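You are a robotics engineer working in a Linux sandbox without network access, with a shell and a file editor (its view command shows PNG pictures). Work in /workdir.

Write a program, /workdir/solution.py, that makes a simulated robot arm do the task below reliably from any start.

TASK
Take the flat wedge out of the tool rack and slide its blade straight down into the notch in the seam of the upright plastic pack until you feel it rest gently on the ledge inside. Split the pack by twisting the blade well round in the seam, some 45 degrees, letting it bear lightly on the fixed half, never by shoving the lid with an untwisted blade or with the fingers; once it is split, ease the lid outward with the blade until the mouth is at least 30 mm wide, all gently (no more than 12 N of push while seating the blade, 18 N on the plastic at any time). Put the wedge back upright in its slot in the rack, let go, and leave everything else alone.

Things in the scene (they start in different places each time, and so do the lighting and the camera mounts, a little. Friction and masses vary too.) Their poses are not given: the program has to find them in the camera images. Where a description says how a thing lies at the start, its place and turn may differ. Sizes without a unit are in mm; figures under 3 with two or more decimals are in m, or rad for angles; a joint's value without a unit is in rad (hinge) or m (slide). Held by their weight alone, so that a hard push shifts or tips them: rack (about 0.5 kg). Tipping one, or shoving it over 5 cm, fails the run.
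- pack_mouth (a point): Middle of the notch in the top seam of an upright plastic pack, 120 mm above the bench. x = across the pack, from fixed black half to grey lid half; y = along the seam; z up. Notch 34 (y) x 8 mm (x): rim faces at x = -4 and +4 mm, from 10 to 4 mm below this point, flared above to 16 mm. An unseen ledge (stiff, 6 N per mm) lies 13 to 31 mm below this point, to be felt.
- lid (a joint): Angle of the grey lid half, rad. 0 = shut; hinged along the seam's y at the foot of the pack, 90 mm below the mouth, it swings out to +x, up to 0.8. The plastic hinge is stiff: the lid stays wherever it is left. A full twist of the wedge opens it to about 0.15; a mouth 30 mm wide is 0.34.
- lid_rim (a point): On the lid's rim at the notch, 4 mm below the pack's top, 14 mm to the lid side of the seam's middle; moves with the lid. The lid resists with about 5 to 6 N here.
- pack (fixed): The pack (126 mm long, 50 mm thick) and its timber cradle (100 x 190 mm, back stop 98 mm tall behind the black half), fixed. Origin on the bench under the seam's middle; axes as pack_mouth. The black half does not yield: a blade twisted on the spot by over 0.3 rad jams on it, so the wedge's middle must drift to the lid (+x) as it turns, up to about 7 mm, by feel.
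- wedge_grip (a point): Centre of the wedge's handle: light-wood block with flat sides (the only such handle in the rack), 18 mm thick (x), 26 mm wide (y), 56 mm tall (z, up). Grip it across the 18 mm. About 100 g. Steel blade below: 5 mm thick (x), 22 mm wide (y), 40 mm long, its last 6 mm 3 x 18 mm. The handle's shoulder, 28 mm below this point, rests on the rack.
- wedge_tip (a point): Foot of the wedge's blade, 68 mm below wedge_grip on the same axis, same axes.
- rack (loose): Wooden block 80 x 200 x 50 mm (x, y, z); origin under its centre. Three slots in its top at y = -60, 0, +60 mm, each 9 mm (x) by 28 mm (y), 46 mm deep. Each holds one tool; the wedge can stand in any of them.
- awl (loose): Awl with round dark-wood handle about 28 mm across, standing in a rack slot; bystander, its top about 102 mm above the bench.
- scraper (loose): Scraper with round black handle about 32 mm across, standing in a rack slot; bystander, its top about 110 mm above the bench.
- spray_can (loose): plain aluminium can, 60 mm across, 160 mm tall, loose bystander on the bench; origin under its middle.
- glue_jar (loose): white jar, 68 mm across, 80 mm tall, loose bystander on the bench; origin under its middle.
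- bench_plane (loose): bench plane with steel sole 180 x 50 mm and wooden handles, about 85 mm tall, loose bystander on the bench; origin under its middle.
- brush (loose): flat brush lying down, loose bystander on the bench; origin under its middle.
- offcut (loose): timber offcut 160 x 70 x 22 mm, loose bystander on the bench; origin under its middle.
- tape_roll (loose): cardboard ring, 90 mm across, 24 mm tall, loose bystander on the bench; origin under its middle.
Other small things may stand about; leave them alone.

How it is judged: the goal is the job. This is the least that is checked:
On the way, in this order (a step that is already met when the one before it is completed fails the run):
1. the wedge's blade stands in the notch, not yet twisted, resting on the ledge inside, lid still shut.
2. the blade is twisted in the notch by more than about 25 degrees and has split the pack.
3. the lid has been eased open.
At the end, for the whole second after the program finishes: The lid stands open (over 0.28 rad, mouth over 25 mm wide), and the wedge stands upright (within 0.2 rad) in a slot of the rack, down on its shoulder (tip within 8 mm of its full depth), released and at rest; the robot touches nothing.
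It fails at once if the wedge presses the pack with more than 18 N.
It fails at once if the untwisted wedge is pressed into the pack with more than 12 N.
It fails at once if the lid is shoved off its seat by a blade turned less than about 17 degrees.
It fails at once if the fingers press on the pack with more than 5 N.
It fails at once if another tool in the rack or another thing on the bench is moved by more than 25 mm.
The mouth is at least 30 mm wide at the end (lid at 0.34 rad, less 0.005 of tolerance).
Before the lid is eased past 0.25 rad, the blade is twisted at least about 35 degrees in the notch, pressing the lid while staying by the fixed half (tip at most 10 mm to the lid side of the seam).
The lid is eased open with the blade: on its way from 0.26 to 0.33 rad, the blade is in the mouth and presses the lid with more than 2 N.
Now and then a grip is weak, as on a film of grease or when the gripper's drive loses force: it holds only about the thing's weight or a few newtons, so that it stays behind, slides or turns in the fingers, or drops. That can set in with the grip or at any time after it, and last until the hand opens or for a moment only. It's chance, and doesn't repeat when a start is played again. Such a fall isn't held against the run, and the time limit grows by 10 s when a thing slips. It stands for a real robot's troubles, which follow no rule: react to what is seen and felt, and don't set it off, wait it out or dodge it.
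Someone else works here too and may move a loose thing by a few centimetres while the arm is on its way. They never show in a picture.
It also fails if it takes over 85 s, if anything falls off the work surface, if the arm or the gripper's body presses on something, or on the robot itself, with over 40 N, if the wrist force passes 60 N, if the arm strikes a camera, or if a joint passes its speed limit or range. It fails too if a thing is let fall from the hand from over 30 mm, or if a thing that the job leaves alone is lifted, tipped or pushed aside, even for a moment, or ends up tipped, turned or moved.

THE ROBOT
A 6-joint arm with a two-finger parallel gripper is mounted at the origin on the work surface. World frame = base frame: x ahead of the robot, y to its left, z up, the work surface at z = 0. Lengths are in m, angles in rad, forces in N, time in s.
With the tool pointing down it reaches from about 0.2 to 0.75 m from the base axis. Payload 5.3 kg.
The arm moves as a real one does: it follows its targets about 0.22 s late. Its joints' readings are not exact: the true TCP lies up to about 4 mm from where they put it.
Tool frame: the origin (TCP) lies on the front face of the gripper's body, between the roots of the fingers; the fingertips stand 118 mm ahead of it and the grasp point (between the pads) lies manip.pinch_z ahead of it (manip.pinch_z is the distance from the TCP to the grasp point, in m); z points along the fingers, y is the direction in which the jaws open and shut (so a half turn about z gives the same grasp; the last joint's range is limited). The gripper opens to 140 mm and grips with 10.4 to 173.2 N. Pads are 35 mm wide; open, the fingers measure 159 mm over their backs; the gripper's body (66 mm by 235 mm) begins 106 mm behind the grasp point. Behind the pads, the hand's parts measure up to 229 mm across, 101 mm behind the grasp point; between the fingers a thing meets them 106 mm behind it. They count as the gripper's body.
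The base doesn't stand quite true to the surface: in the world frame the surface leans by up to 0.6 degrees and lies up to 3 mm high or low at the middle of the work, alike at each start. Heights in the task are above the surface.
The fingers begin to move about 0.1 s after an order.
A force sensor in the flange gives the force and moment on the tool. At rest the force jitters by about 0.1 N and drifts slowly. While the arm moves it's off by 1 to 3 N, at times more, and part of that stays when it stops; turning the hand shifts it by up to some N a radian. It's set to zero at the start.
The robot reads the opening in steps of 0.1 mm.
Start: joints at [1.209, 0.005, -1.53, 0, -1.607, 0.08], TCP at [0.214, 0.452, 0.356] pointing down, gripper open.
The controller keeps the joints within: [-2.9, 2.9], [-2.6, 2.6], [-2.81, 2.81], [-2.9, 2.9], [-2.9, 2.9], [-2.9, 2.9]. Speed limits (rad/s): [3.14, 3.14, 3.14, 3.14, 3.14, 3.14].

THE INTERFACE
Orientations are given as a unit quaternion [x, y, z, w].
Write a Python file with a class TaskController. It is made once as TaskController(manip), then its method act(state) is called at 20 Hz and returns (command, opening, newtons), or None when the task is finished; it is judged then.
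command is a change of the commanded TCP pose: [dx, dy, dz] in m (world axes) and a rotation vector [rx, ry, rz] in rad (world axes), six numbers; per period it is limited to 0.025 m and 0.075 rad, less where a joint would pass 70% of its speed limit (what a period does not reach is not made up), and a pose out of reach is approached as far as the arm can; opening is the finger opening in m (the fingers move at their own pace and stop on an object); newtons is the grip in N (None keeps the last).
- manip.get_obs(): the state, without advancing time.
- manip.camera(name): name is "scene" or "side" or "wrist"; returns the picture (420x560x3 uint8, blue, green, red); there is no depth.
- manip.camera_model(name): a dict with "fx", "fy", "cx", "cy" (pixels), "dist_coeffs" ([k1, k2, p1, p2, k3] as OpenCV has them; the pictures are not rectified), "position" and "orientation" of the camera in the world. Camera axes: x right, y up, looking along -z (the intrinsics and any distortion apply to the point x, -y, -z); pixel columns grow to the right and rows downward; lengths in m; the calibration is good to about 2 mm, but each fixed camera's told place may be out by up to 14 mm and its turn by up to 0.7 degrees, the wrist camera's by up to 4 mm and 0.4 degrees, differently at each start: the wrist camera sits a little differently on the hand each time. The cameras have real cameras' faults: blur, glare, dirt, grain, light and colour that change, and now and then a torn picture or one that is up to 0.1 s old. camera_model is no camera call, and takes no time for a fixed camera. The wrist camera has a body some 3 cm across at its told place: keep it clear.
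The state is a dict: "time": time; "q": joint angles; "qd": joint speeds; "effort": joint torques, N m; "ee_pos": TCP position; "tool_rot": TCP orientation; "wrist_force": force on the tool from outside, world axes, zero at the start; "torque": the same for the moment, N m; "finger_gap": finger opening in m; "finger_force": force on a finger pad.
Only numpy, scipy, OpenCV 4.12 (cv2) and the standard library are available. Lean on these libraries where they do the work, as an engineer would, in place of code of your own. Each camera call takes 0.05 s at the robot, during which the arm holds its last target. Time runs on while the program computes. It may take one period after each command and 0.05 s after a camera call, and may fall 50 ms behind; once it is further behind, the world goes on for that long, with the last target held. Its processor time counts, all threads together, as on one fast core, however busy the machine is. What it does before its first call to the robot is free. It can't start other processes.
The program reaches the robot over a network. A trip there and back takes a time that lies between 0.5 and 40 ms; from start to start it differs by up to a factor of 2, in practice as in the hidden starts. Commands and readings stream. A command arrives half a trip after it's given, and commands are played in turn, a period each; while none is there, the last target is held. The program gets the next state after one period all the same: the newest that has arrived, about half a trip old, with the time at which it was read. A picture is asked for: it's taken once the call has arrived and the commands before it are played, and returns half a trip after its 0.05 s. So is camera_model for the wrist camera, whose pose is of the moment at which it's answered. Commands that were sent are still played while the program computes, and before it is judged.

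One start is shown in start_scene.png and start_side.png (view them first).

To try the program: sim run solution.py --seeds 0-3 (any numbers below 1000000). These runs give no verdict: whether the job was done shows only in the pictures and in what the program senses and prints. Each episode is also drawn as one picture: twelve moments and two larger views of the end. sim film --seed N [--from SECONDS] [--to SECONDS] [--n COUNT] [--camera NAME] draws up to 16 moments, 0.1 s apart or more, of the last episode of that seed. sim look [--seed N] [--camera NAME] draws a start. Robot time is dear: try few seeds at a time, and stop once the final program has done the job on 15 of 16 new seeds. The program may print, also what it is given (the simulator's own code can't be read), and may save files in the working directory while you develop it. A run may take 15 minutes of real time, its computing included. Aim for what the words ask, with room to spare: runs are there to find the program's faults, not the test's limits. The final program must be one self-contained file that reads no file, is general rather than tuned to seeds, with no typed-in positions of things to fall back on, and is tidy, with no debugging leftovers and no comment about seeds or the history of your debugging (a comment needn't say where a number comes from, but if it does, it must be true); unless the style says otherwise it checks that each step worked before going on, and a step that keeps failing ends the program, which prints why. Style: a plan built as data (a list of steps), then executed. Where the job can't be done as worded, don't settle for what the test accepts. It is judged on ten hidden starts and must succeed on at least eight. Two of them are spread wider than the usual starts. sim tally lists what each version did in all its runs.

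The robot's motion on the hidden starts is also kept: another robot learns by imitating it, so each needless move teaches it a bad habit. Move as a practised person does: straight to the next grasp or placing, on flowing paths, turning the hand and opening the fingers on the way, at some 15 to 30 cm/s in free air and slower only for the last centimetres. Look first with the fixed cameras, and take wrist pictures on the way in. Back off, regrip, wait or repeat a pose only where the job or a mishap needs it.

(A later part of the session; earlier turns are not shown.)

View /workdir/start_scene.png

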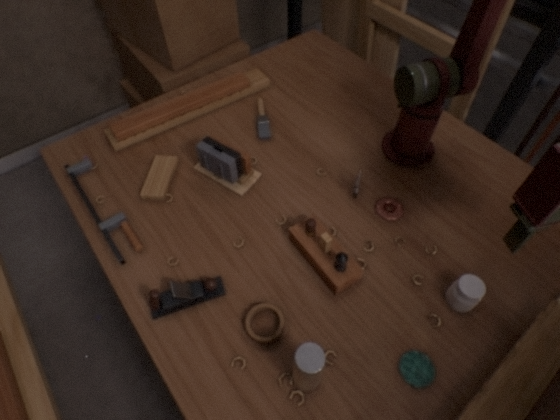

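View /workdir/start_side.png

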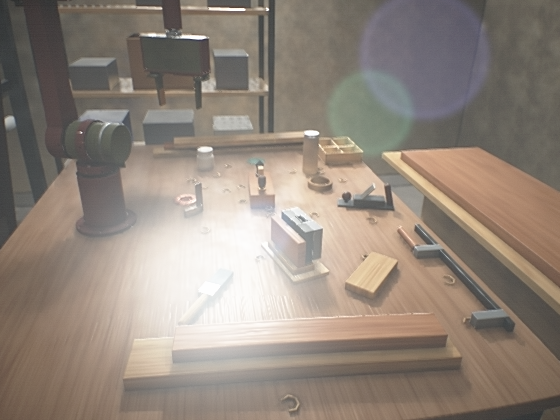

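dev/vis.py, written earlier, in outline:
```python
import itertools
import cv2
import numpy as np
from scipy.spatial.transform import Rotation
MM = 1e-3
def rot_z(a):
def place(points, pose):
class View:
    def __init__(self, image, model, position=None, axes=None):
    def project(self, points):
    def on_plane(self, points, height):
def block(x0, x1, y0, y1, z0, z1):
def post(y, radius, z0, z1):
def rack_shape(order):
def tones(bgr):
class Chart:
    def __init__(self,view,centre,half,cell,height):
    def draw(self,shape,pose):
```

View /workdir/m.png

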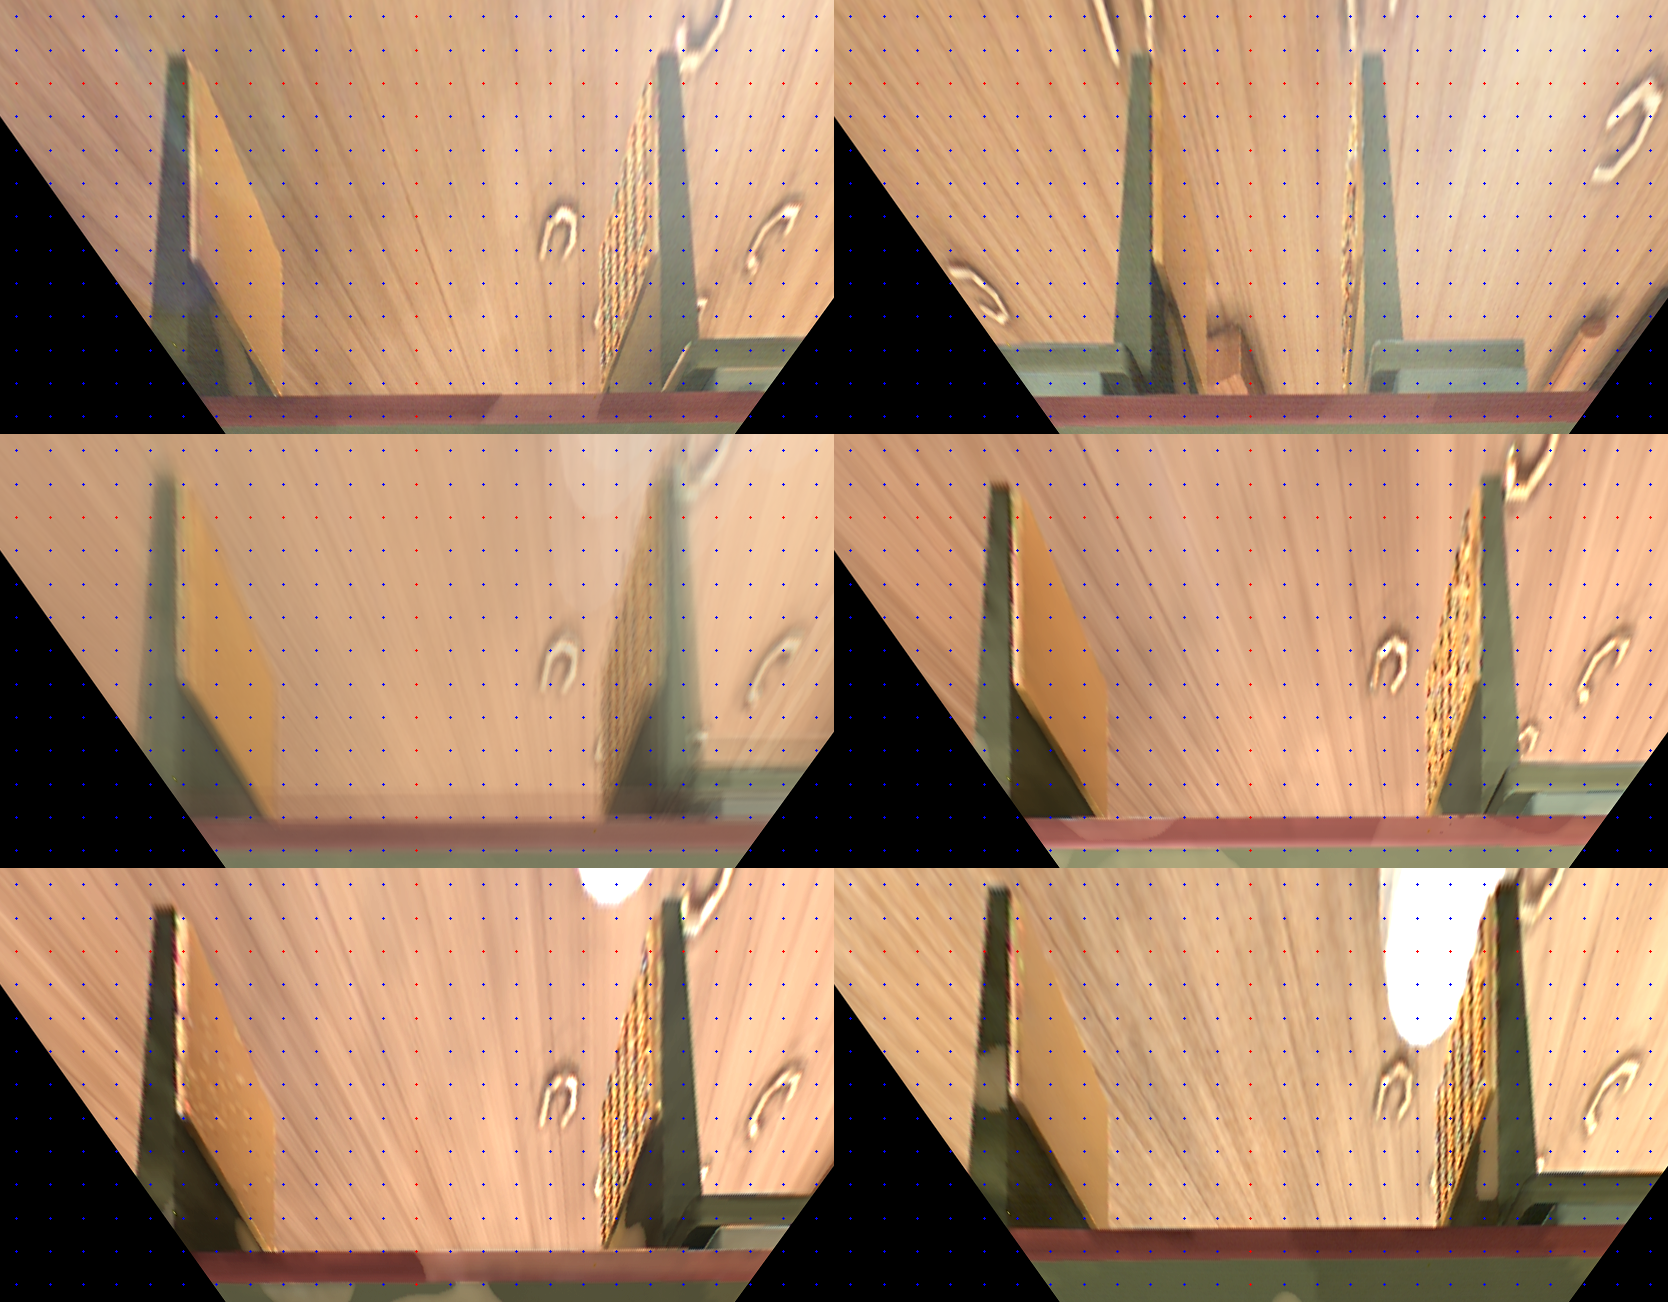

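```bash
cd /workdir; cat >> dev/vis.py <<'E'

from scipy.optimize import least_squares
def opponent(bgr):
    b,g,r=cv2.split(cv2.GaussianBlur(bgr.astype(np.float32),(0,0),0.7))
    light=(b+g+r)/3
    return cv2.merge([light,1.3*(r-b),2*(r-g)])/np.median(light[::8,::8])

def pieces(edges,length):
    """edges: (start, end, contrast) with contrast = tone on the left minus tone on the right"""
    ends,con=[],[]
    for a,b,c in edges:
        a,b=np.array(a,float)*MM,np.array(b,float)*MM
        n=max(1,int(round(np.linalg.norm(b-a)/length)))
        pts=np.linspace(a,b,n+1)
        ends+=list(zip(pts[:-1],pts[1:]));con+=[np.array(c)/np.linalg.norm(c)]*n
    return np.array(ends),np.array(con)

def fit_edges(channels,pixels,contrast,sigma,reaches,hidden=None,dbg=None):
    sigma=np.array(sigma);u=np.zeros(len(sigma))
    along=np.linspace(.08,.92,7)[None,:,None,None]
    for reach in reaches:
        ends=pixels(u*sigma)
        d=ends[:,1]-ends[:,0];normal=d[:,::-1]*[1,-1]/np.linalg.norm(d,axis=1)[:,None]
        steps=np.arange(-reach-1,reach+1.1,.5)
        at=ends[:,None,None,0]+along*d[:,None,None]+steps[None,None,:,None]*normal[:,None,None]
        grid=at.reshape(-1,len(steps),2).astype(np.float32)
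        prof=cv2.remap(channels,grid,None,cv2.INTER_LINEAR,borderMode=cv2.BORDER_REPLICATE).reshape(*at.shape[:3],3).mean(1)
        slope=np.einsum('nsc,nc->ns',prof[:,2:]-prof[:,:-2],contrast)
        peak=1+np.argmax((slope*np.exp(-.5*(steps[1:-1]/reach)**2))[:,1:-1],1)
        lo,mid,hi=(slope[np.arange(len(peak)),peak+k] for k in (-1,0,1))
        found=steps[peak+1]+.5*np.clip(.5*(hi-lo)/np.maximum(2*mid-lo-hi,1e-6),-1,1)
        seen=((ends>2)&(ends<[557,417])).all((1,2))
        if hidden is not None:
            e=np.clip(ends,0,[559,419]).astype(int);seen&=~hidden[e[...,1],e[...,0]].any(1)
        weight=np.sqrt(np.clip(mid/.06,0,1))*seen
        mid_=ends.mean(1)
        J=np.stack([((pixels((u+.01*e)*sigma).mean(1)-mid_)*normal).sum(1)/.01 for e in np.eye(len(u))],1)
        step=np.zeros(len(u));
        for scale in np.geomspace(reach,max(.6,reach/5),6):
            w=weight/(1+((found-J@step)/scale)**2)/.5
            step=np.linalg.lstsq(np.vstack([J*w[:,None],np.eye(len(u))]),np.r_[found*w,-u],rcond=None)[0]
        u=u+step
    res=found-J@step
    good=seen&(np.abs(res)<1.2)&(mid>.02)
    if dbg is not None: dbg.update(ends=pixels(u*sigma),good=good,seen=seen,res=res,mid=mid,w=w,J=J)
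    return u*sigma,good.sum()/max(seen.sum(),1)

def show(img,dbg,z=3,box=None):
    im=cv2.resize(img,None,fx=z,fy=z,interpolation=cv2.INTER_CUBIC)
    for e,g,s in zip(dbg['ends'],dbg['good'],dbg['seen']):
        p=((e+.5)*z-.5);q=p.mean(0);p=(q+.6*(p-q)).round().astype(int)
        cv2.line(im,tuple(p[0]),tuple(p[1]),(0,255,0) if g else (0,0,255) if s else (255,0,0),1)
    return im
E
cat > dev/t4.py <<'E'
import sys;sys.path.insert(0,'dev')
from vis import *
import pickle,glob,time
np.set_printoptions(suppress=True,linewidth=200)
D=[pickle.load(open(f,'rb')) for f in sorted(glob.glob('data/p0*'))]
P,L=pickle.load(open('data/p1.pkl','rb'))
def tv(img,m,s):
    v=View(img,m);T=Rotation.from_quat(s['tool_rot']).as_matrix()
    return View(img,m,T.T@(v.position-s['ee_pos']),T.T@v.axes)
def hand(g,X=16):
    g=g/2;OUT=(.5,.5,1);E=[]
    # image: tool y right, tool z up ; left of direction = outside
    E+=[((X,-g-14.6,30),(X,-g-8.6,115),OUT),((X,-g-8,118),(X,-g-3.5,118),OUT),((X,-g-2.5,114),(X,-g-2.5,54),OUT)]
    E+=[((X,g+8.6,115),(X,g+14.3,34),OUT),((X,g+3.5,118),(X,g+8,118),OUT),((X,g+2.5,54),(X,g+2.5,114),OUT)]
    E+=[((X,g+20,27.5),(X,g+42,27.5),OUT)]
    return E
def calib(v,g,dbg):
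    ends,con=pieces(hand(g),.012)
    px=lambda p:v.project((ends-v.position-p[:3])@Rotation.from_rotvec(p[3:]).as_matrix()+v.position)
    return fit_edges(opponent(v.image),px,con,[.002]*3+[.0035]*3,(12,6,3,2),dbg=dbg)
if __name__=='__main__':
  out=[];R=[];A=[]
  for v,g in [(tv(np.median(d['wrist'],0).astype('u1'),d['wrist_m'],d['state']),140.3) for d in D]+[(tv(*P[k]),60) for k in (0,2,4,7)]:
    dbg={};p,q=calib(v,g,dbg);print((p*1e3).round(1),round(q,2));out.append(show(v.image,dbg,1)[200:380]);R.append(dbg['res']);A.append(p)
  print(np.median(R[:14],0).round(2),np.std(R[:14],0).round(2),np.mean(A[:14],0)*1e3,np.median(R[14:],0).round(2),sep='\n')
  cv2.imwrite('m.png',np.vstack([np.hstack(out[k:k+3]) for k in range(0,18,3)]))
E
python3 dev/t4.py
```

View /workdir/m.png

```text
[ 0.   1.7 -0.3 -1.1  1.6 -1.9] 0.81
[ 0.6 -1.4  0.7 -1.4  0.4  2.3] 0.96
[ 1.4 -0.5  1.8  1.7 -0.7 -0.7] 1.0
[-1.7 -0.4  0.3  0.5 -0.3  0.4] 0.96
[-4.3 -0.8 -0.6  1.  -1.3  0.4] 0.85
[-2.2 -0.5 -3.6 -0.8  0.3  2.9] 0.93
[-1.5 -1.7  2.2  0.7  0.6  0.3] 0.74
[-1.2  0.5  0.2  0.   0.4  1. ] 0.89
[-0.6  1.   0.8  1.1  0.6 -2.3] 0.96
[-1.5 -1.6  1.   2.6 -0.7 -0.5] 1.0
[ 0.8  1.7 -2.4 -2.3  0.3 -0. ] 0.93
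[ 1.5 -1.1 -1.1  2.2  1.1  0.7] 1.0
[-2.6 -0.1  1.7  1.4 -0.4 -3.4] 0.96
[-1.5 -2.1  2.1  2.8 -0.9 -0.5] 1.0
[ 0.6 -1.7  1.2 -2.4 -0.1  1.5] 0.96
[ 0.5 -1.6  1.8 -2.   0.2  1.6] 0.96
[ 0.5 -1.8  1.6 -2.7  0.3  1.5] 1.0
[ 0.5 -1.6  2.  -2.8  0.1  2.3] 1.0
[ 0.18  0.08  0.12  0.15  0.12  0.13  0.23 -1.35  0.64  0.21  0.33  0.37  0.43  0.52  0.15  0.03  0.28  0.15 -0.06 -0.06 -0.16  0.2   0.11  0.03 -0.05  0.12 -0.09  0.1 ]
[0.19 0.14 0.11 0.13 0.14 0.17 0.29 0.88 0.34 0.56 0.54 0.54 0.53 0.73 0.52 0.3  0.13 0.24 0.17 0.17 0.57 0.64 0.43 0.44 0.36 0.44 0.64 0.17]
[-0.91385432 -0.38423202  0.20088991  0.60957765  0.07501104 -0.08780017]
[-0.57 -0.36 -0.02 -0.13 -0.09  0.16  0.18 -0.37 -0.23 -0.29 -0.19 -0.24 -0.09 -0.04  0.1  -0.01  0.17 -0.03 -0.21  0.14 -1.22 -0.27 -0.11  0.03  0.02  0.14 -0.03  0.08]
```

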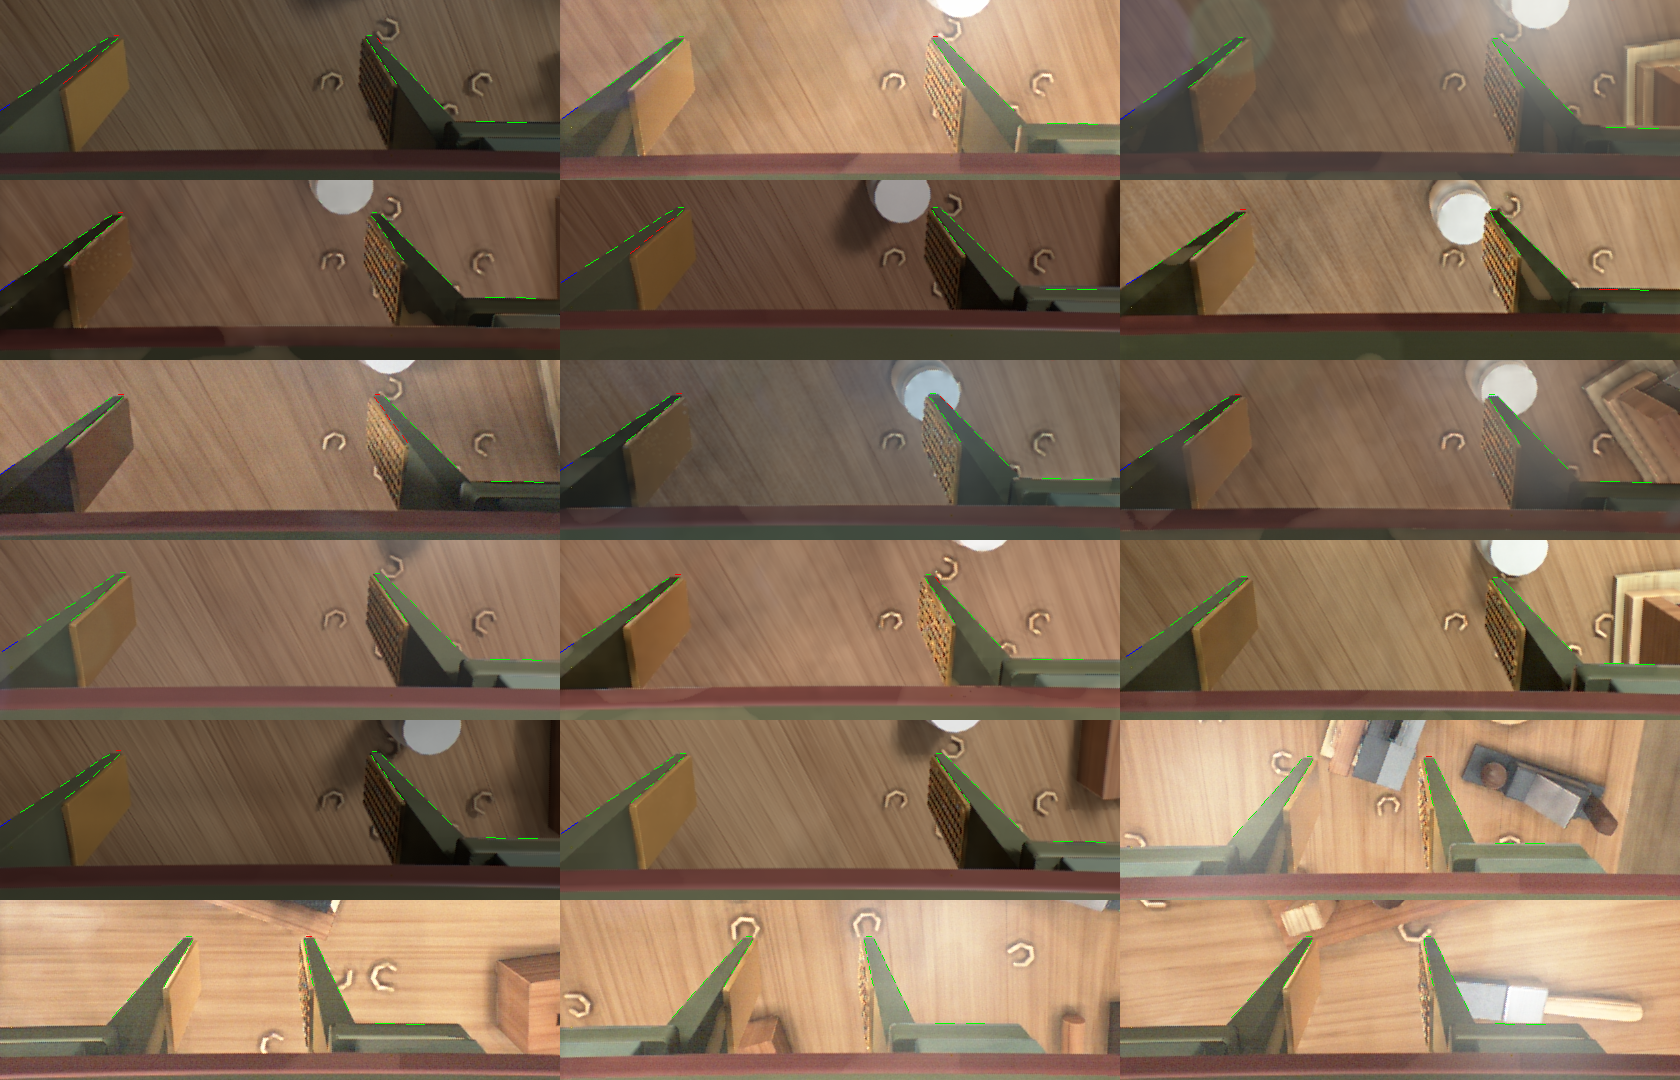

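```bash
cd /workdir; cat > dev/a_vision.py <<'E'
"""Split a plastic pack with the flat wedge from the tool rack, then put the wedge back.

The job is a list of steps (PLAN). Each step is a generator that yields once per control
period and raises StepFailed when its own check does not hold.

A pose is [x, y, z, yaw] in the world. Shapes are written in mm, everything else is in SI units.
"""
import itertools
from collections import Counter, deque, namedtuple

import cv2
import numpy as np
from scipy.spatial.transform import Rotation

MM = 1e-3
PERIOD = 0.05
IMAGE_SIZE = np.array([560, 420])

# ---------------------------------------------------------------- shapes

MOUTH_Z = 0.120          # top of the pack
RACK_Z = 0.050           # top of the rack
GRIP_Z = 0.078           # middle of the handle of the racked wedge
TIP_DROP = 0.068         # from the middle of the handle to the foot of the blade
HANDLE_THICKNESS = 0.018
SLOT_Y = (-60, 0, 60)

# Tones are (lightness, warmth, redness) as log ratios to the bench around.
BLACK, BLACK_SIDE = (-0.55, -0.5, -0.33), (-0.6, -0.25, -0.15)
GREY, GREY_SIDE = (0.05, -0.7, -0.5), (-0.15, -0.45, -0.3)
PALE, PALE_SIDE = (0.3, -0.15, -0.18), (0.0, 0.0, -0.03)
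RED, RED_SIDE = (-0.13, 0.1, 0.12), (-0.38, 0.18, 0.17)
BROWN = (-0.5, 0.03, 0.1)
CHARCOAL = (-0.65, -0.25, -0.12)
HOLE = (-0.9, -0.4, -0.3)

Part = namedtuple("Part", "corners top side")   # corners: (bottom ring, top ring) of a prism


def block(x0, x1, y0, y1, z0, z1):
    return MM * np.array([[(x0, y0, z), (x1, y0, z), (x1, y1, z), (x0, y1, z)] for z in (z0, z1)], float)


def post(y, radius, z0, z1):
    a = np.linspace(0, 2 * np.pi, 10, endpoint=False)
    return MM * np.array([np.c_[radius * np.cos(a), y + radius * np.sin(a), np.full_like(a, z)] for z in (z0, z1)])


# A shape is a list of layers, lowest first; a layer is a list of parts.
CRADLE_BASE = block(-68, 32, -95, 95, 0, 10)
PACK_BODY = block(-25, 25, -63, 63, 30, 120)
BACK_STOP = block(-45, -26, -74, 74, 30, 98)
PACK_SHAPE = [
    [Part(CRADLE_BASE, (0.2, -0.16, -0.2), PALE_SIDE)],
    [Part(block(-50, 0, -75, 75, 10, 30), PALE_SIDE, PALE_SIDE)],
    [Part(BACK_STOP, RED, RED_SIDE),
     Part(block(-25, 0, -63, 63, 30, 120), BLACK, BLACK_SIDE),
     Part(block(0, 25, -63, 63, 30, 120), GREY, GREY_SIDE)],
    [Part(block(-5, 4, -17, 17, 120, 120), HOLE, HOLE)],
]
RACK_BODY = block(-40, 40, -100, 100, 0, 50)
RACK_CONTENTS = {
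    "wedge": lambda y: Part(block(-9, 9, y - 13, y + 13, 50, 106), PALE, PALE_SIDE),
    "awl": lambda y: Part(post(y, 13, 50, 102), BROWN, BROWN),
    "scraper": lambda y: Part(post(y, 15, 50, 110), CHARCOAL, CHARCOAL),
    "empty": lambda y: Part(block(-4.5, 4.5, y - 14, y + 14, 50, 50), HOLE, HOLE),
}
TOOL_ORDERS = list(itertools.permutations(("wedge", "awl", "scraper")))


def rack_shape(order):
    return [[Part(RACK_BODY, RED, RED_SIDE)], [RACK_CONTENTS[name](y) for name, y in zip(order, SLOT_Y)]]


def rot_z(angle):
    c, s = np.cos(angle), np.sin(angle)
    return np.array([[c, -s, 0.0], [s, c, 0.0], [0.0, 0.0, 1.0]])


def place(points, pose):
    """Points of a thing's own frame, in the world."""
    return np.asarray(points) @ rot_z(pose[3]).T + pose[:3]


def unplace(points, pose):
    return (np.asarray(points) - pose[:3]) @ rot_z(pose[3])


# ---------------------------------------------------------------- vision

class View:
    """A picture with the pose of its camera (axes: x right, y down, z ahead)."""

    def __init__(self, image, lens, position, axes):
        self.image, self.lens, self.position, self.axes = image, lens, position, axes
        self.hidden = np.zeros(image.shape[:2], np.uint8)

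    @classmethod
    def as_told(cls, image, model):
        axes = Rotation.from_quat(model["orientation"]).as_matrix() * [1, -1, -1]
        return cls(image, model, np.array(model["position"], float), axes)

    def project(self, points):
        local = (points - self.position) @ self.axes
        xy = local[..., :2] / np.maximum(local[..., 2:], MM)
        r2 = np.minimum((xy ** 2).sum(-1, keepdims=True), 1.0)
        k1, k2, _, _, k3 = self.lens["dist_coeffs"]
        xy = xy * (1 + r2 * (k1 + r2 * (k2 + r2 * k3)))
        return xy * [self.lens["fx"], self.lens["fy"]] + [self.lens["cx"], self.lens["cy"]]

    def on_plane(self, points, height):
        """Where the rays through the points meet a level plane."""
        rays = points - self.position
        return self.position[:2] + rays[..., :2] * (height - self.position[2]) / rays[..., 2:]

    def hide(self, corners):
        """Mark the part of the picture that a convex body covers."""
        outline = cv2.convexHull(self.project(corners.reshape(-1, 3)).round().astype(np.int32))
        cv2.fillConvexPoly(self.hidden, outline, 1)
        cv2.polylines(self.hidden, [outline], True, 1, 5)


def opponent(bgr):
    """Lightness, warmth and redness."""
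    return cv2.transform(bgr, np.array([[1 / 3, 1 / 3, 1 / 3], [-1.3, 0, 1.3], [0, -2, 2]]))


class Chart:
    """A picture laid flat on a level plane, in which drawn shapes are matched."""
    HEIGHT = 0.07

    def __init__(self, view, centre, half, cell):
        self.view, self.cell = view, cell
        self.origin = np.subtract(centre, half)
        x, y = np.meshgrid(*[self.origin[k] + np.arange(0, 2 * half[k], cell) for k in (0, 1)])
        uv = view.project(np.dstack([x, y, np.full_like(x, self.HEIGHT)])).astype(np.float32)
        pixels_per_cell = cell * view.lens["fx"] / np.linalg.norm(view.position - [*centre, self.HEIGHT])
        smooth = cv2.GaussianBlur(view.image, (0, 0), 0.4 * pixels_per_cell)
        flat = cv2.remap(smooth, uv, None, cv2.INTER_LINEAR, borderMode=cv2.BORDER_REPLICATE)
        self.seen = cv2.remap(1 - view.hidden, uv, None, cv2.INTER_NEAREST).astype(np.float32)
        bench = flat.copy()
        bench[self.seen == 0] = np.median(flat[self.seen > 0], axis=0) if self.seen.any() else 0
        bench = cv2.resize(bench, None, fx=cell / 0.012, fy=cell / 0.012, interpolation=cv2.INTER_AREA)
        bench = cv2.resize(cv2.medianBlur(bench, 25), flat.shape[1::-1])
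        ratio = np.log((flat + np.float32(8)) / (bench + np.float32(8)))
        self.tones = np.clip(opponent(ratio), -0.8, 0.45) * self.seen[..., None]

    def draw(self, shape, pose):
        """The shape's tones as this chart would show them, and the cell of the drawing's corner."""
        parts = []
        for layer in shape:
            placed = [part._replace(corners=place(part.corners, pose)) for part in layer]
            parts += sorted(placed, key=lambda p: -np.linalg.norm(p.corners[0].mean(0)[:2] - self.view.position[:2]))
        outlines = [(self.view.on_plane(p.corners, self.HEIGHT) - self.origin) / self.cell for p in parts]
        points = np.concatenate([o.reshape(-1, 2) for o in outlines])
        corner = np.floor(points.min(0)).astype(int) - 3
        size = np.ceil(points.max(0)).astype(int) + 4 - corner
        canvas = np.zeros((2 * size[1], 2 * size[0], 3), np.float32)
        for outline, part in zip(outlines, parts):
            fine = np.round(((outline - corner) * 2 + 0.5) * 16).astype(np.int32)
            cv2.fillConvexPoly(canvas, cv2.convexHull(fine.reshape(-1, 2)), part.side, shift=4)
            cv2.fillConvexPoly(canvas, fine[1], part.top, shift=4)
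        return cv2.resize(canvas, tuple(size), interpolation=cv2.INTER_AREA), corner

    def window(self, layer, corner, size):
        shift = np.float32([[1, 0, -corner[0]], [0, 1, -corner[1]]])
        return cv2.warpAffine(layer, shift, tuple(size), flags=cv2.INTER_NEAREST)

    def match(self, shape, pose, reach):
        """Slide the shape by up to `reach` from the pose: (best correlation, its pose)."""
        drawing, corner = self.draw(shape, pose)
        cells = int(round(reach / self.cell))
        window = self.window(self.tones, corner - cells, np.add(drawing.shape[1::-1], 2 * cells))
        _, score, _, at = cv2.minMaxLoc(cv2.matchTemplate(window, drawing, cv2.TM_CCOEFF_NORMED))
        return score, pose + np.r_[(np.array(at) - cells) * self.cell, 0, 0]

    def likeness(self, shape, pose):
        """Correlation over the visible part of the shape and a thin rim of bench only."""
        drawing, corner = self.draw(shape, pose)
        size = drawing.shape[1::-1]
        near = cv2.dilate(drawing.any(2).astype(np.uint8), np.ones((7, 7), np.uint8)) > 0
        near &= self.window(self.seen, corner, size) > 0
        if near.sum() < 50:
            return 0.0
        a, b = (t[near] - t[near].mean(0) for t in (drawing, self.window(self.tones, corner, size)))
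        return float((a * b).sum() / (np.linalg.norm(a) * np.linalg.norm(b) + 1e-9))


Sighting = namedtuple("Sighting", "score pose variant")
WORK_CENTRE, WORK_HALF = np.array([0.5, 0.0]), np.array([0.26, 0.48])


def match_near(chart, shapes, pose, reach, turns):
    """Best sighting of one of the shapes near a pose. A generator: yields between matches."""
    found = []
    for (variant, shape), turn in itertools.product(enumerate(shapes), turns):
        _, at = chart.match(shape, pose + [0, 0, 0, turn], reach)
        found.append(Sighting(chart.likeness(shape, at), at, variant))
        yield
    return max(found, key=lambda s: s.score)


def finish(generator):
    """Run a generator to its end and return its result."""
    try:
        while True:
            next(generator)
    except StopIteration as stop:
        return stop.value


def search_bench(view, shapes, rough_shapes, turn_range):
    """Sightings of a thing anywhere within the arm's reach, best first."""
    coarse = Chart(view, WORK_CENTRE, WORK_HALF + 0.17, 0.008)
    fine = Chart(view, WORK_CENTRE, WORK_HALF + 0.17, 0.004)
    yaws = np.arange(-turn_range / 2, turn_range / 2, np.pi / 12)
    rough = []
    for u, v in itertools.product((-0.5, 0.5), (-0.75, -0.25, 0.25, 0.75)):
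        xy = WORK_CENTRE + WORK_HALF * [u, v]
        rough += [coarse.match(shape, np.r_[xy, 0, yaw], 0.13) for shape in rough_shapes for yaw in yaws]
    places = []
    for _, pose in sorted(rough, key=lambda r: -r[0]):
        if len(places) < 6 and all(np.linalg.norm(pose[:2] - p[:2]) > 0.04 for p in places):
            places.append(pose)
    found = [finish(match_near(fine, shapes, pose, 0.012, (-0.09, 0, 0.09))) for pose in places]
    return sorted(found, key=lambda s: -s.score)


def cut_edges(edges, length):
    """Cut edges (start, end, tone on the left less tone on the right) into short pieces."""
    ends, contrasts = [], []
    for start, end, contrast in edges:
        count = max(1, round(np.linalg.norm(np.subtract(end, start)) / length))
        points = np.linspace(start, end, count + 1)
        ends += zip(points[:-1], points[1:])
        contrasts += [np.divide(contrast, np.linalg.norm(contrast))] * count
    return np.array(ends), np.array(contrasts)


def in_metres(edges):
    return [(MM * np.array(a, float), MM * np.array(b, float), c) for a, b, c in edges]


def ring_edges(points, contrast):
    return [(a, b, contrast) for a, b in zip(points, np.roll(points, -1, axis=0))]


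def silhouette_edges(view, corners, pose, contrast):
    """The outline of a convex part as the camera sees it; contrast is inside less outside."""
    corners = corners.reshape(-1, 3)
    flat = view.on_plane(place(corners, pose), 0.0).astype(np.float32)
    return ring_edges(corners[cv2.convexHull(flat, returnPoints=False).ravel()], contrast)


def fit_edges(view, pixels, contrasts, spread, reaches, hidden=None):
    """Fit the parameters of an edge model to the picture.

    pixels(parameters) gives the ends of each piece of edge, spread is the parameters' prior
    spread about zero, and each round looks for the edges within its reach (in pixels).
    Returns the parameters and, per piece, whether it is in sight and whether it lies on an edge.
    """
    channels = opponent(cv2.GaussianBlur(view.image.astype(np.float32), (0, 0), 0.7))
    channels /= np.median(channels[::8, ::8, 0]) + 1
    spread = np.array(spread)
    unit = np.eye(len(spread))
    scaled = np.zeros(len(spread))
    along = np.linspace(0.08, 0.92, 7)[:, None, None]
    for reach in reaches:
        ends = pixels(scaled * spread)
        span = ends[:, 1] - ends[:, 0]
        left = span[:, ::-1] * [1, -1] / (np.linalg.norm(span, axis=1, keepdims=True) + 1e-9)
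        steps = np.arange(-reach - 1, reach + 1.1, 0.5)
        at = ends[:, None, None, 0] + along * span[:, None, None] + steps[:, None] * left[:, None, None]
        profiles = cv2.remap(channels, at.reshape(-1, len(steps), 2).astype(np.float32), None, cv2.INTER_LINEAR,
                             borderMode=cv2.BORDER_REPLICATE).reshape(*at.shape[:3], 3).mean(1)
        slope = np.einsum("nsc,nc->ns", profiles[:, 2:] - profiles[:, :-2], contrasts)
        peak = 1 + np.argmax((slope * np.exp(-0.5 * (steps[1:-1] / reach) ** 2))[:, 1:-1], axis=1)
        before, strength, after = (slope[np.arange(len(peak)), peak + k] for k in (-1, 0, 1))
        offsets = steps[peak + 1] + np.clip(0.25 * (after - before) / np.maximum(2 * strength - before - after, 1e-6),
                                            -0.5, 0.5)
        seen = ((ends > 2) & (ends < IMAGE_SIZE - 3)).all((1, 2))
        inside = np.clip(ends, 0, IMAGE_SIZE - 1).astype(int)
        seen &= ~view.hidden[inside[..., 1], inside[..., 0]].any(1)
        trust = 2 * np.sqrt(np.clip(strength / 0.06, 0, 1)) * seen
        jacobian = np.stack([((pixels((scaled + 0.01 * e) * spread) - ends).mean(1) * left).sum(1) / 0.01
                             for e in unit], axis=1)
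        change = np.zeros(len(spread))
        for tolerance in np.geomspace(reach, max(0.6, reach / 5), 6):
            weights = trust / (1 + ((offsets - jacobian @ change) / tolerance) ** 2)
            change = np.linalg.lstsq(np.vstack([jacobian * weights[:, None], unit]),
                                     np.r_[offsets * weights, -scaled], rcond=None)[0]
        scaled = scaled + change
    good = seen & (np.abs(offsets - jacobian @ change) < 1.2) & (strength > 0.015)
    return scaled * spread, seen, good


def share(good, seen):
    return good.sum() / max(seen.sum(), 4)


def calibrate_mount(view, gap):
    """Correct the wrist camera's pose in the tool frame from the fingers' outlines."""
    g, contrast = gap / 2 / MM, (0.5, 0.5, 1.0)
    outline = [((-g - 14.7, 30), (-g - 8.7, 114)), ((-g - 8, 116.5), (-g - 3.5, 116.5)),
               ((-g - 2.6, 113), (-g - 2.6, 54)), ((g + 2.6, 54), (g + 2.6, 113)),
               ((g + 3.5, 116.5), (g + 8, 116.5)), ((g + 8.7, 114), (g + 14.4, 34)),
               ((g + 20, 27.5), (g + 42, 27.5))]
    ends, contrasts = cut_edges(in_metres([((17, *a), (17, *b), contrast) for a, b in outline]), 0.012)

    def pixels(p):
        return view.project((ends - view.position - p[:3]) @ Rotation.from_rotvec(p[3:]).as_matrix() + view.position)

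    p, seen, good = fit_edges(view, pixels, contrasts, [0.002] * 3 + [0.003] * 3, (12, 6, 3, 2))
    return view.position + p[:3], Rotation.from_rotvec(p[3:]).as_matrix() @ view.axes, share(good, seen)


def fit_pack(view, pose):
    """The pack's pose from its seam and outline, and the share of edges that agree."""
    seam, grey, black = (-1, 0, 0), (0, -1, -0.6), (-0.5, -1, -0.6)
    top = [((0, 19), (0, 61), seam), ((0, -61), (0, -19), seam)] * 3 + [((4, 17), (0.5, 17), (-1, 0, 0))] * 3 + [
        ((25, -61), (25, 61), grey), ((23, 63), (2, 63), grey), ((2, -63), (23, -63), grey),
        ((-25, 61), (-25, -61), black), ((-2, 63), (-23, 63), black), ((-23, -63), (-2, -63), black)]
    edges = [((*a, 120), (*b, 120), c) for a, b, c in top] + [((30, 95, 10), (-66, 95, 10), (1, -0.3, -0.6))]
    ends, contrasts = cut_edges(in_metres(edges), 0.011)
    p, seen, good = fit_edges(view, lambda p: view.project(place(ends, pose + p)), contrasts,
                              (0.005, 0.005, 0.003, 0.06), (8, 4, 2))
    return pose + p, share(good, seen)


def fit_rack(view, pose, order):
    """The rack's pose, the pose of the wedge (or of its empty slot), and the shares of edges that agree."""
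    wanted = "wedge" if "wedge" in order else "empty"
    slot = np.array([0, SLOT_Y[order.index(wanted)] * MM, 0, 0])
    corners = RACK_CONTENTS[wanted](0).corners
    if wanted == "wedge":
        slot_pose = np.r_[place(slot[:3], pose), pose[3]]
        edges = ring_edges(corners[1], (1, -0.2, -0.4)) + silhouette_edges(view, corners, slot_pose, (0.6, -0.3, -0.8))
        play = (0.0015, 0.002, 0.05)
    else:
        edges = ring_edges(corners[1], (-1, -0.4, -0.3)) * 2
        play = (0.0005, 0.0007, 0.002)
    own_ends, own_contrasts = cut_edges(edges, 0.008)
    rack_ends, rack_contrasts = cut_edges(silhouette_edges(view, RACK_BODY, pose, (-0.5, 0.3, 1)), 0.02)

    def poses(p):
        rack = pose + p[:4]
        return rack, np.r_[place(slot[:3] + [p[4], p[5], 0], rack), rack[3] + p[6]]

    def pixels(p):
        rack, own = poses(p)
        return view.project(np.concatenate([place(own_ends, own), place(rack_ends, rack)]))

    p, seen, good = fit_edges(view, pixels, np.vstack([own_contrasts, rack_contrasts]),
                              (0.005, 0.005, 0.002, 0.06, *play), (7, 4, 2))
    n = len(own_ends)
    return *poses(p), share(good[n:], seen[n:]), share(good[:n], seen[:n])

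E
cat > dev/dbg.py <<'E'
import sys,pickle,glob,time,importlib
sys.path.insert(0,'dev');sys.path.insert(0,'.')
import numpy as np,cv2
np.set_printoptions(suppress=True,linewidth=200,precision=4)
def spy(S):
    last={}
    orig=S.fit_edges
    def f(view,pixels,*a,**k):
        r=orig(view,pixels,*a,**k);last.update(ends=pixels(r[0]),seen=r[1],good=r[2],img=view.image);return r
    S.fit_edges=f
    return last
def show(d,z=2,box=(130,60,400,330)):
    im=cv2.resize(d['img'],None,fx=z,fy=z,interpolation=cv2.INTER_CUBIC)
    for e,g,s in zip(d.get('ends',[]),d.get('good',[]),d.get('seen',[])):
        p=((e+.5)*z-.5);q=p.mean(0);p=(q+.6*(p-q)).round().astype(int)
        cv2.line(im,tuple(p[0]),tuple(p[1]),(0,255,0) if g else (0,0,255) if s else (255,0,0),1)
    return im[int(box[1]*z):int(box[3]*z),int(box[0]*z):int(box[2]*z)].copy()
def tile(I,n,fn='m.png'):
    I=list(I);I+=[I[0]*0]*(-len(I)%n)
    cv2.imwrite(fn,np.vstack([np.hstack(I[k:k+n]) for k in range(0,len(I),n)]))
E
cat > dev/t5.py <<'E'
from dbg import *
import a_vision as S
from a_vision import *
cv2.setNumThreads(1)
last=spy(S)
D=[pickle.load(open(f,'rb')) for f in sorted(glob.glob('data/p0*'))]
for d in D:
    t=time.time()
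    v=View.as_told(np.median(d['scene'],0).astype('u1'),d['scene_m'])
    a=search_bench(v,[PACK_SHAPE],[PACK_SHAPE],2*np.pi)
    b=search_bench(v,[rack_shape(o) for o in TOOL_ORDERS],[rack_shape(TOOL_ORDERS[i]) for i in (0,2,5)],np.pi)
    print(a[0].pose,[round(x.score,2) for x in a[:3]],b[0].pose,b[0].variant,[round(x.score,2) for x in b[:3]],round(time.time()-t,2))
P,L=pickle.load(open('data/p1.pkl','rb'));I=[]
for k,(im,m,s) in enumerate(P):
    v=View.as_told(im,m);t=time.time()
    if k<5:
        p0=np.array([.62,.09,0,-.3]);g=finish(match_near(Chart(v,p0[:2],(.2,.2),.004),[PACK_SHAPE],p0,.04,(-.1,0,.1)));t1=time.time();r=fit_pack(v,g.pose)
    else:
        p0=np.array([.47,-.23,0,.2]);g=finish(match_near(Chart(v,p0[:2],(.2,.2),.004),[rack_shape(o) for o in TOOL_ORDERS],p0,.05,(-.1,0,.1)));t1=time.time();r=fit_rack(v,g.pose,TOOL_ORDERS[g.variant])
    print(g,r,round(t1-t,3),round(time.time()-t1,3));I.append(show(last))
tile(I,3)
E
python3 dev/t5.py
```

View /workdir/m.png

```text
[ 0.586  -0.244   0.      0.2618] [0.83, 0.49, 0.45] [ 0.538  0.168  0.    -1.399] 0 [0.43, 0.41, 0.37] 2.39
[ 0.634   0.1     0.     -0.3518] [0.82, 0.51, 0.49] [ 0.482  -0.244   0.      0.1718] 3 [0.71, 0.57, 0.43] 2.38
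[ 0.494   0.152   0.     -0.2618] [0.83, 0.54, 0.5] [ 0.594  -0.152   0.     -0.3518] 0 [0.62, 0.42, 0.38] 2.22
[ 0.486 -0.172  0.     0.   ] [0.84, 0.49, 0.48] [ 0.55    0.156   0.     -0.1718] 3 [0.69, 0.55, 0.38] 2.22
[ 0.482 -0.192  0.    -0.09 ] [0.87, 0.69, 0.62] [ 0.558   0.18    0.     -0.3518] 1 [0.47, 0.44, 0.38] 2.14
[ 0.586   0.172   0.     -0.2618] [0.83, 0.53, 0.52] [ 0.554  -0.248   0.     -0.1718] 5 [0.69, 0.46, 0.43] 2.38
[ 0.574  0.212  0.    -0.09 ] [0.8, 0.53, 0.52] [ 0.646 -0.176  0.    -0.09 ] 0 [0.68, 0.46, 0.37] 2.25
[ 0.53   -0.16    0.     -0.1718] [0.83, 0.47, 0.47] [0.598  0.16   0.     0.2618] 3 [0.63, 0.57, 0.45] 2.29
[0.518  0.212  0.     0.1718] [0.81, 0.55, 0.52] [ 0.562 -0.236  0.    -0.09 ] 4 [0.63, 0.45, 0.41] 2.33
[ 0.57   -0.168   0.      0.1718] [0.9, 0.51, 0.44] [0.618  0.184  0.     0.2618] 2 [0.48, 0.47, 0.45] 2.19
[ 0.638   0.132   0.     -0.2618] [0.83, 0.55, 0.49] [ 0.542  -0.22    0.      0.2618] 4 [0.7, 0.45, 0.44] 2.18
[ 0.478   0.148   0.     -0.3518] [0.77, 0.53, 0.52] [ 0.486  -0.136   0.     -0.2618] 5 [0.68, 0.53, 0.44] 2.25
[ 0.514  -0.188   0.     -0.1718] [0.87, 0.66, 0.56] [ 0.486  0.144  0.    -1.219] 0 [0.51, 0.5, 0.48] 2.23
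[ 0.47   -0.132   0.     -0.1718] [0.9, 0.56, 0.49] [ 0.526   0.296   0.     -0.3518] 0 [0.65, 0.59, 0.5] 2.23
Sighting(score=0.8133333921432495, pose=array([ 0.64 ,  0.102,  0.   , -0.3  ]), variant=0) (array([ 0.638 ,  0.0987, -0.0045, -0.3352]), np.float64(0.9545454545454546)) 0.025 0.033
Sighting(score=0.7703246474266052, pose=array([ 0.64 ,  0.102,  0.   , -0.3  ]), variant=0) (array([ 0.6386,  0.0987, -0.0044, -0.3359]), np.float64(0.9696969696969697)) 0.03 0.019
Sighting(score=0.887824296951294, pose=array([ 0.636,  0.098,  0.   , -0.3  ]), variant=0) (array([ 0.6358,  0.1004, -0.0051, -0.3361]), np.float64(0.8636363636363636)) 0.03 0.021
Sighting(score=0.8643602728843689, pose=array([ 0.636,  0.102,  0.   , -0.3  ]), variant=0) (array([ 0.6357,  0.1015, -0.0038, -0.3354]), np.float64(0.8787878787878788)) 0.023 0.019
Sighting(score=0.8191996216773987, pose=array([ 0.636,  0.094,  0.   , -0.3  ]), variant=0) (array([ 0.6379,  0.0993, -0.0056, -0.336 ]), np.float64(0.9361702127659575)) 0.024 0.02
Sighting(score=0.6080601811408997, pose=array([ 0.486, -0.242,  0.   ,  0.2  ]), variant=5) (array([ 0.4831, -0.2463, -0.0034,  0.1621]), array([ 0.4743, -0.1873, -0.0034,  0.1424]), np.float64(0.75), np.float64(0.7058823529411765)) 0.089 0.022
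Sighting(score=0.49318626523017883, pose=array([ 0.486, -0.242,  0.   ,  0.2  ]), variant=5) (array([ 0.4831, -0.2472, -0.0051,  0.1618]), array([ 0.4746, -0.1889, -0.0051,  0.1687]), np.float64(0.6875), np.float64(0.7941176470588235)) 0.095 0.023
Sighting(score=0.6898491978645325, pose=array([ 0.486, -0.242,  0.   ,  0.2  ]), variant=5) (array([ 0.4812, -0.2467, -0.0043,  0.1624]), array([ 0.4717, -0.1856, -0.0043,  0.1724]), np.float64(0.8125), np.float64(0.8823529411764706)) 0.098 0.023
Sighting(score=0.6630715131759644, pose=array([ 0.482, -0.246,  0.   ,  0.2  ]), variant=5) (array([ 0.4827, -0.2441,  0.0004,  0.1613]), array([ 0.4719, -0.1857,  0.0004,  0.2532]), np.float64(0.8214285714285714), np.float64(0.38235294117647056)) 0.091 0.025
```

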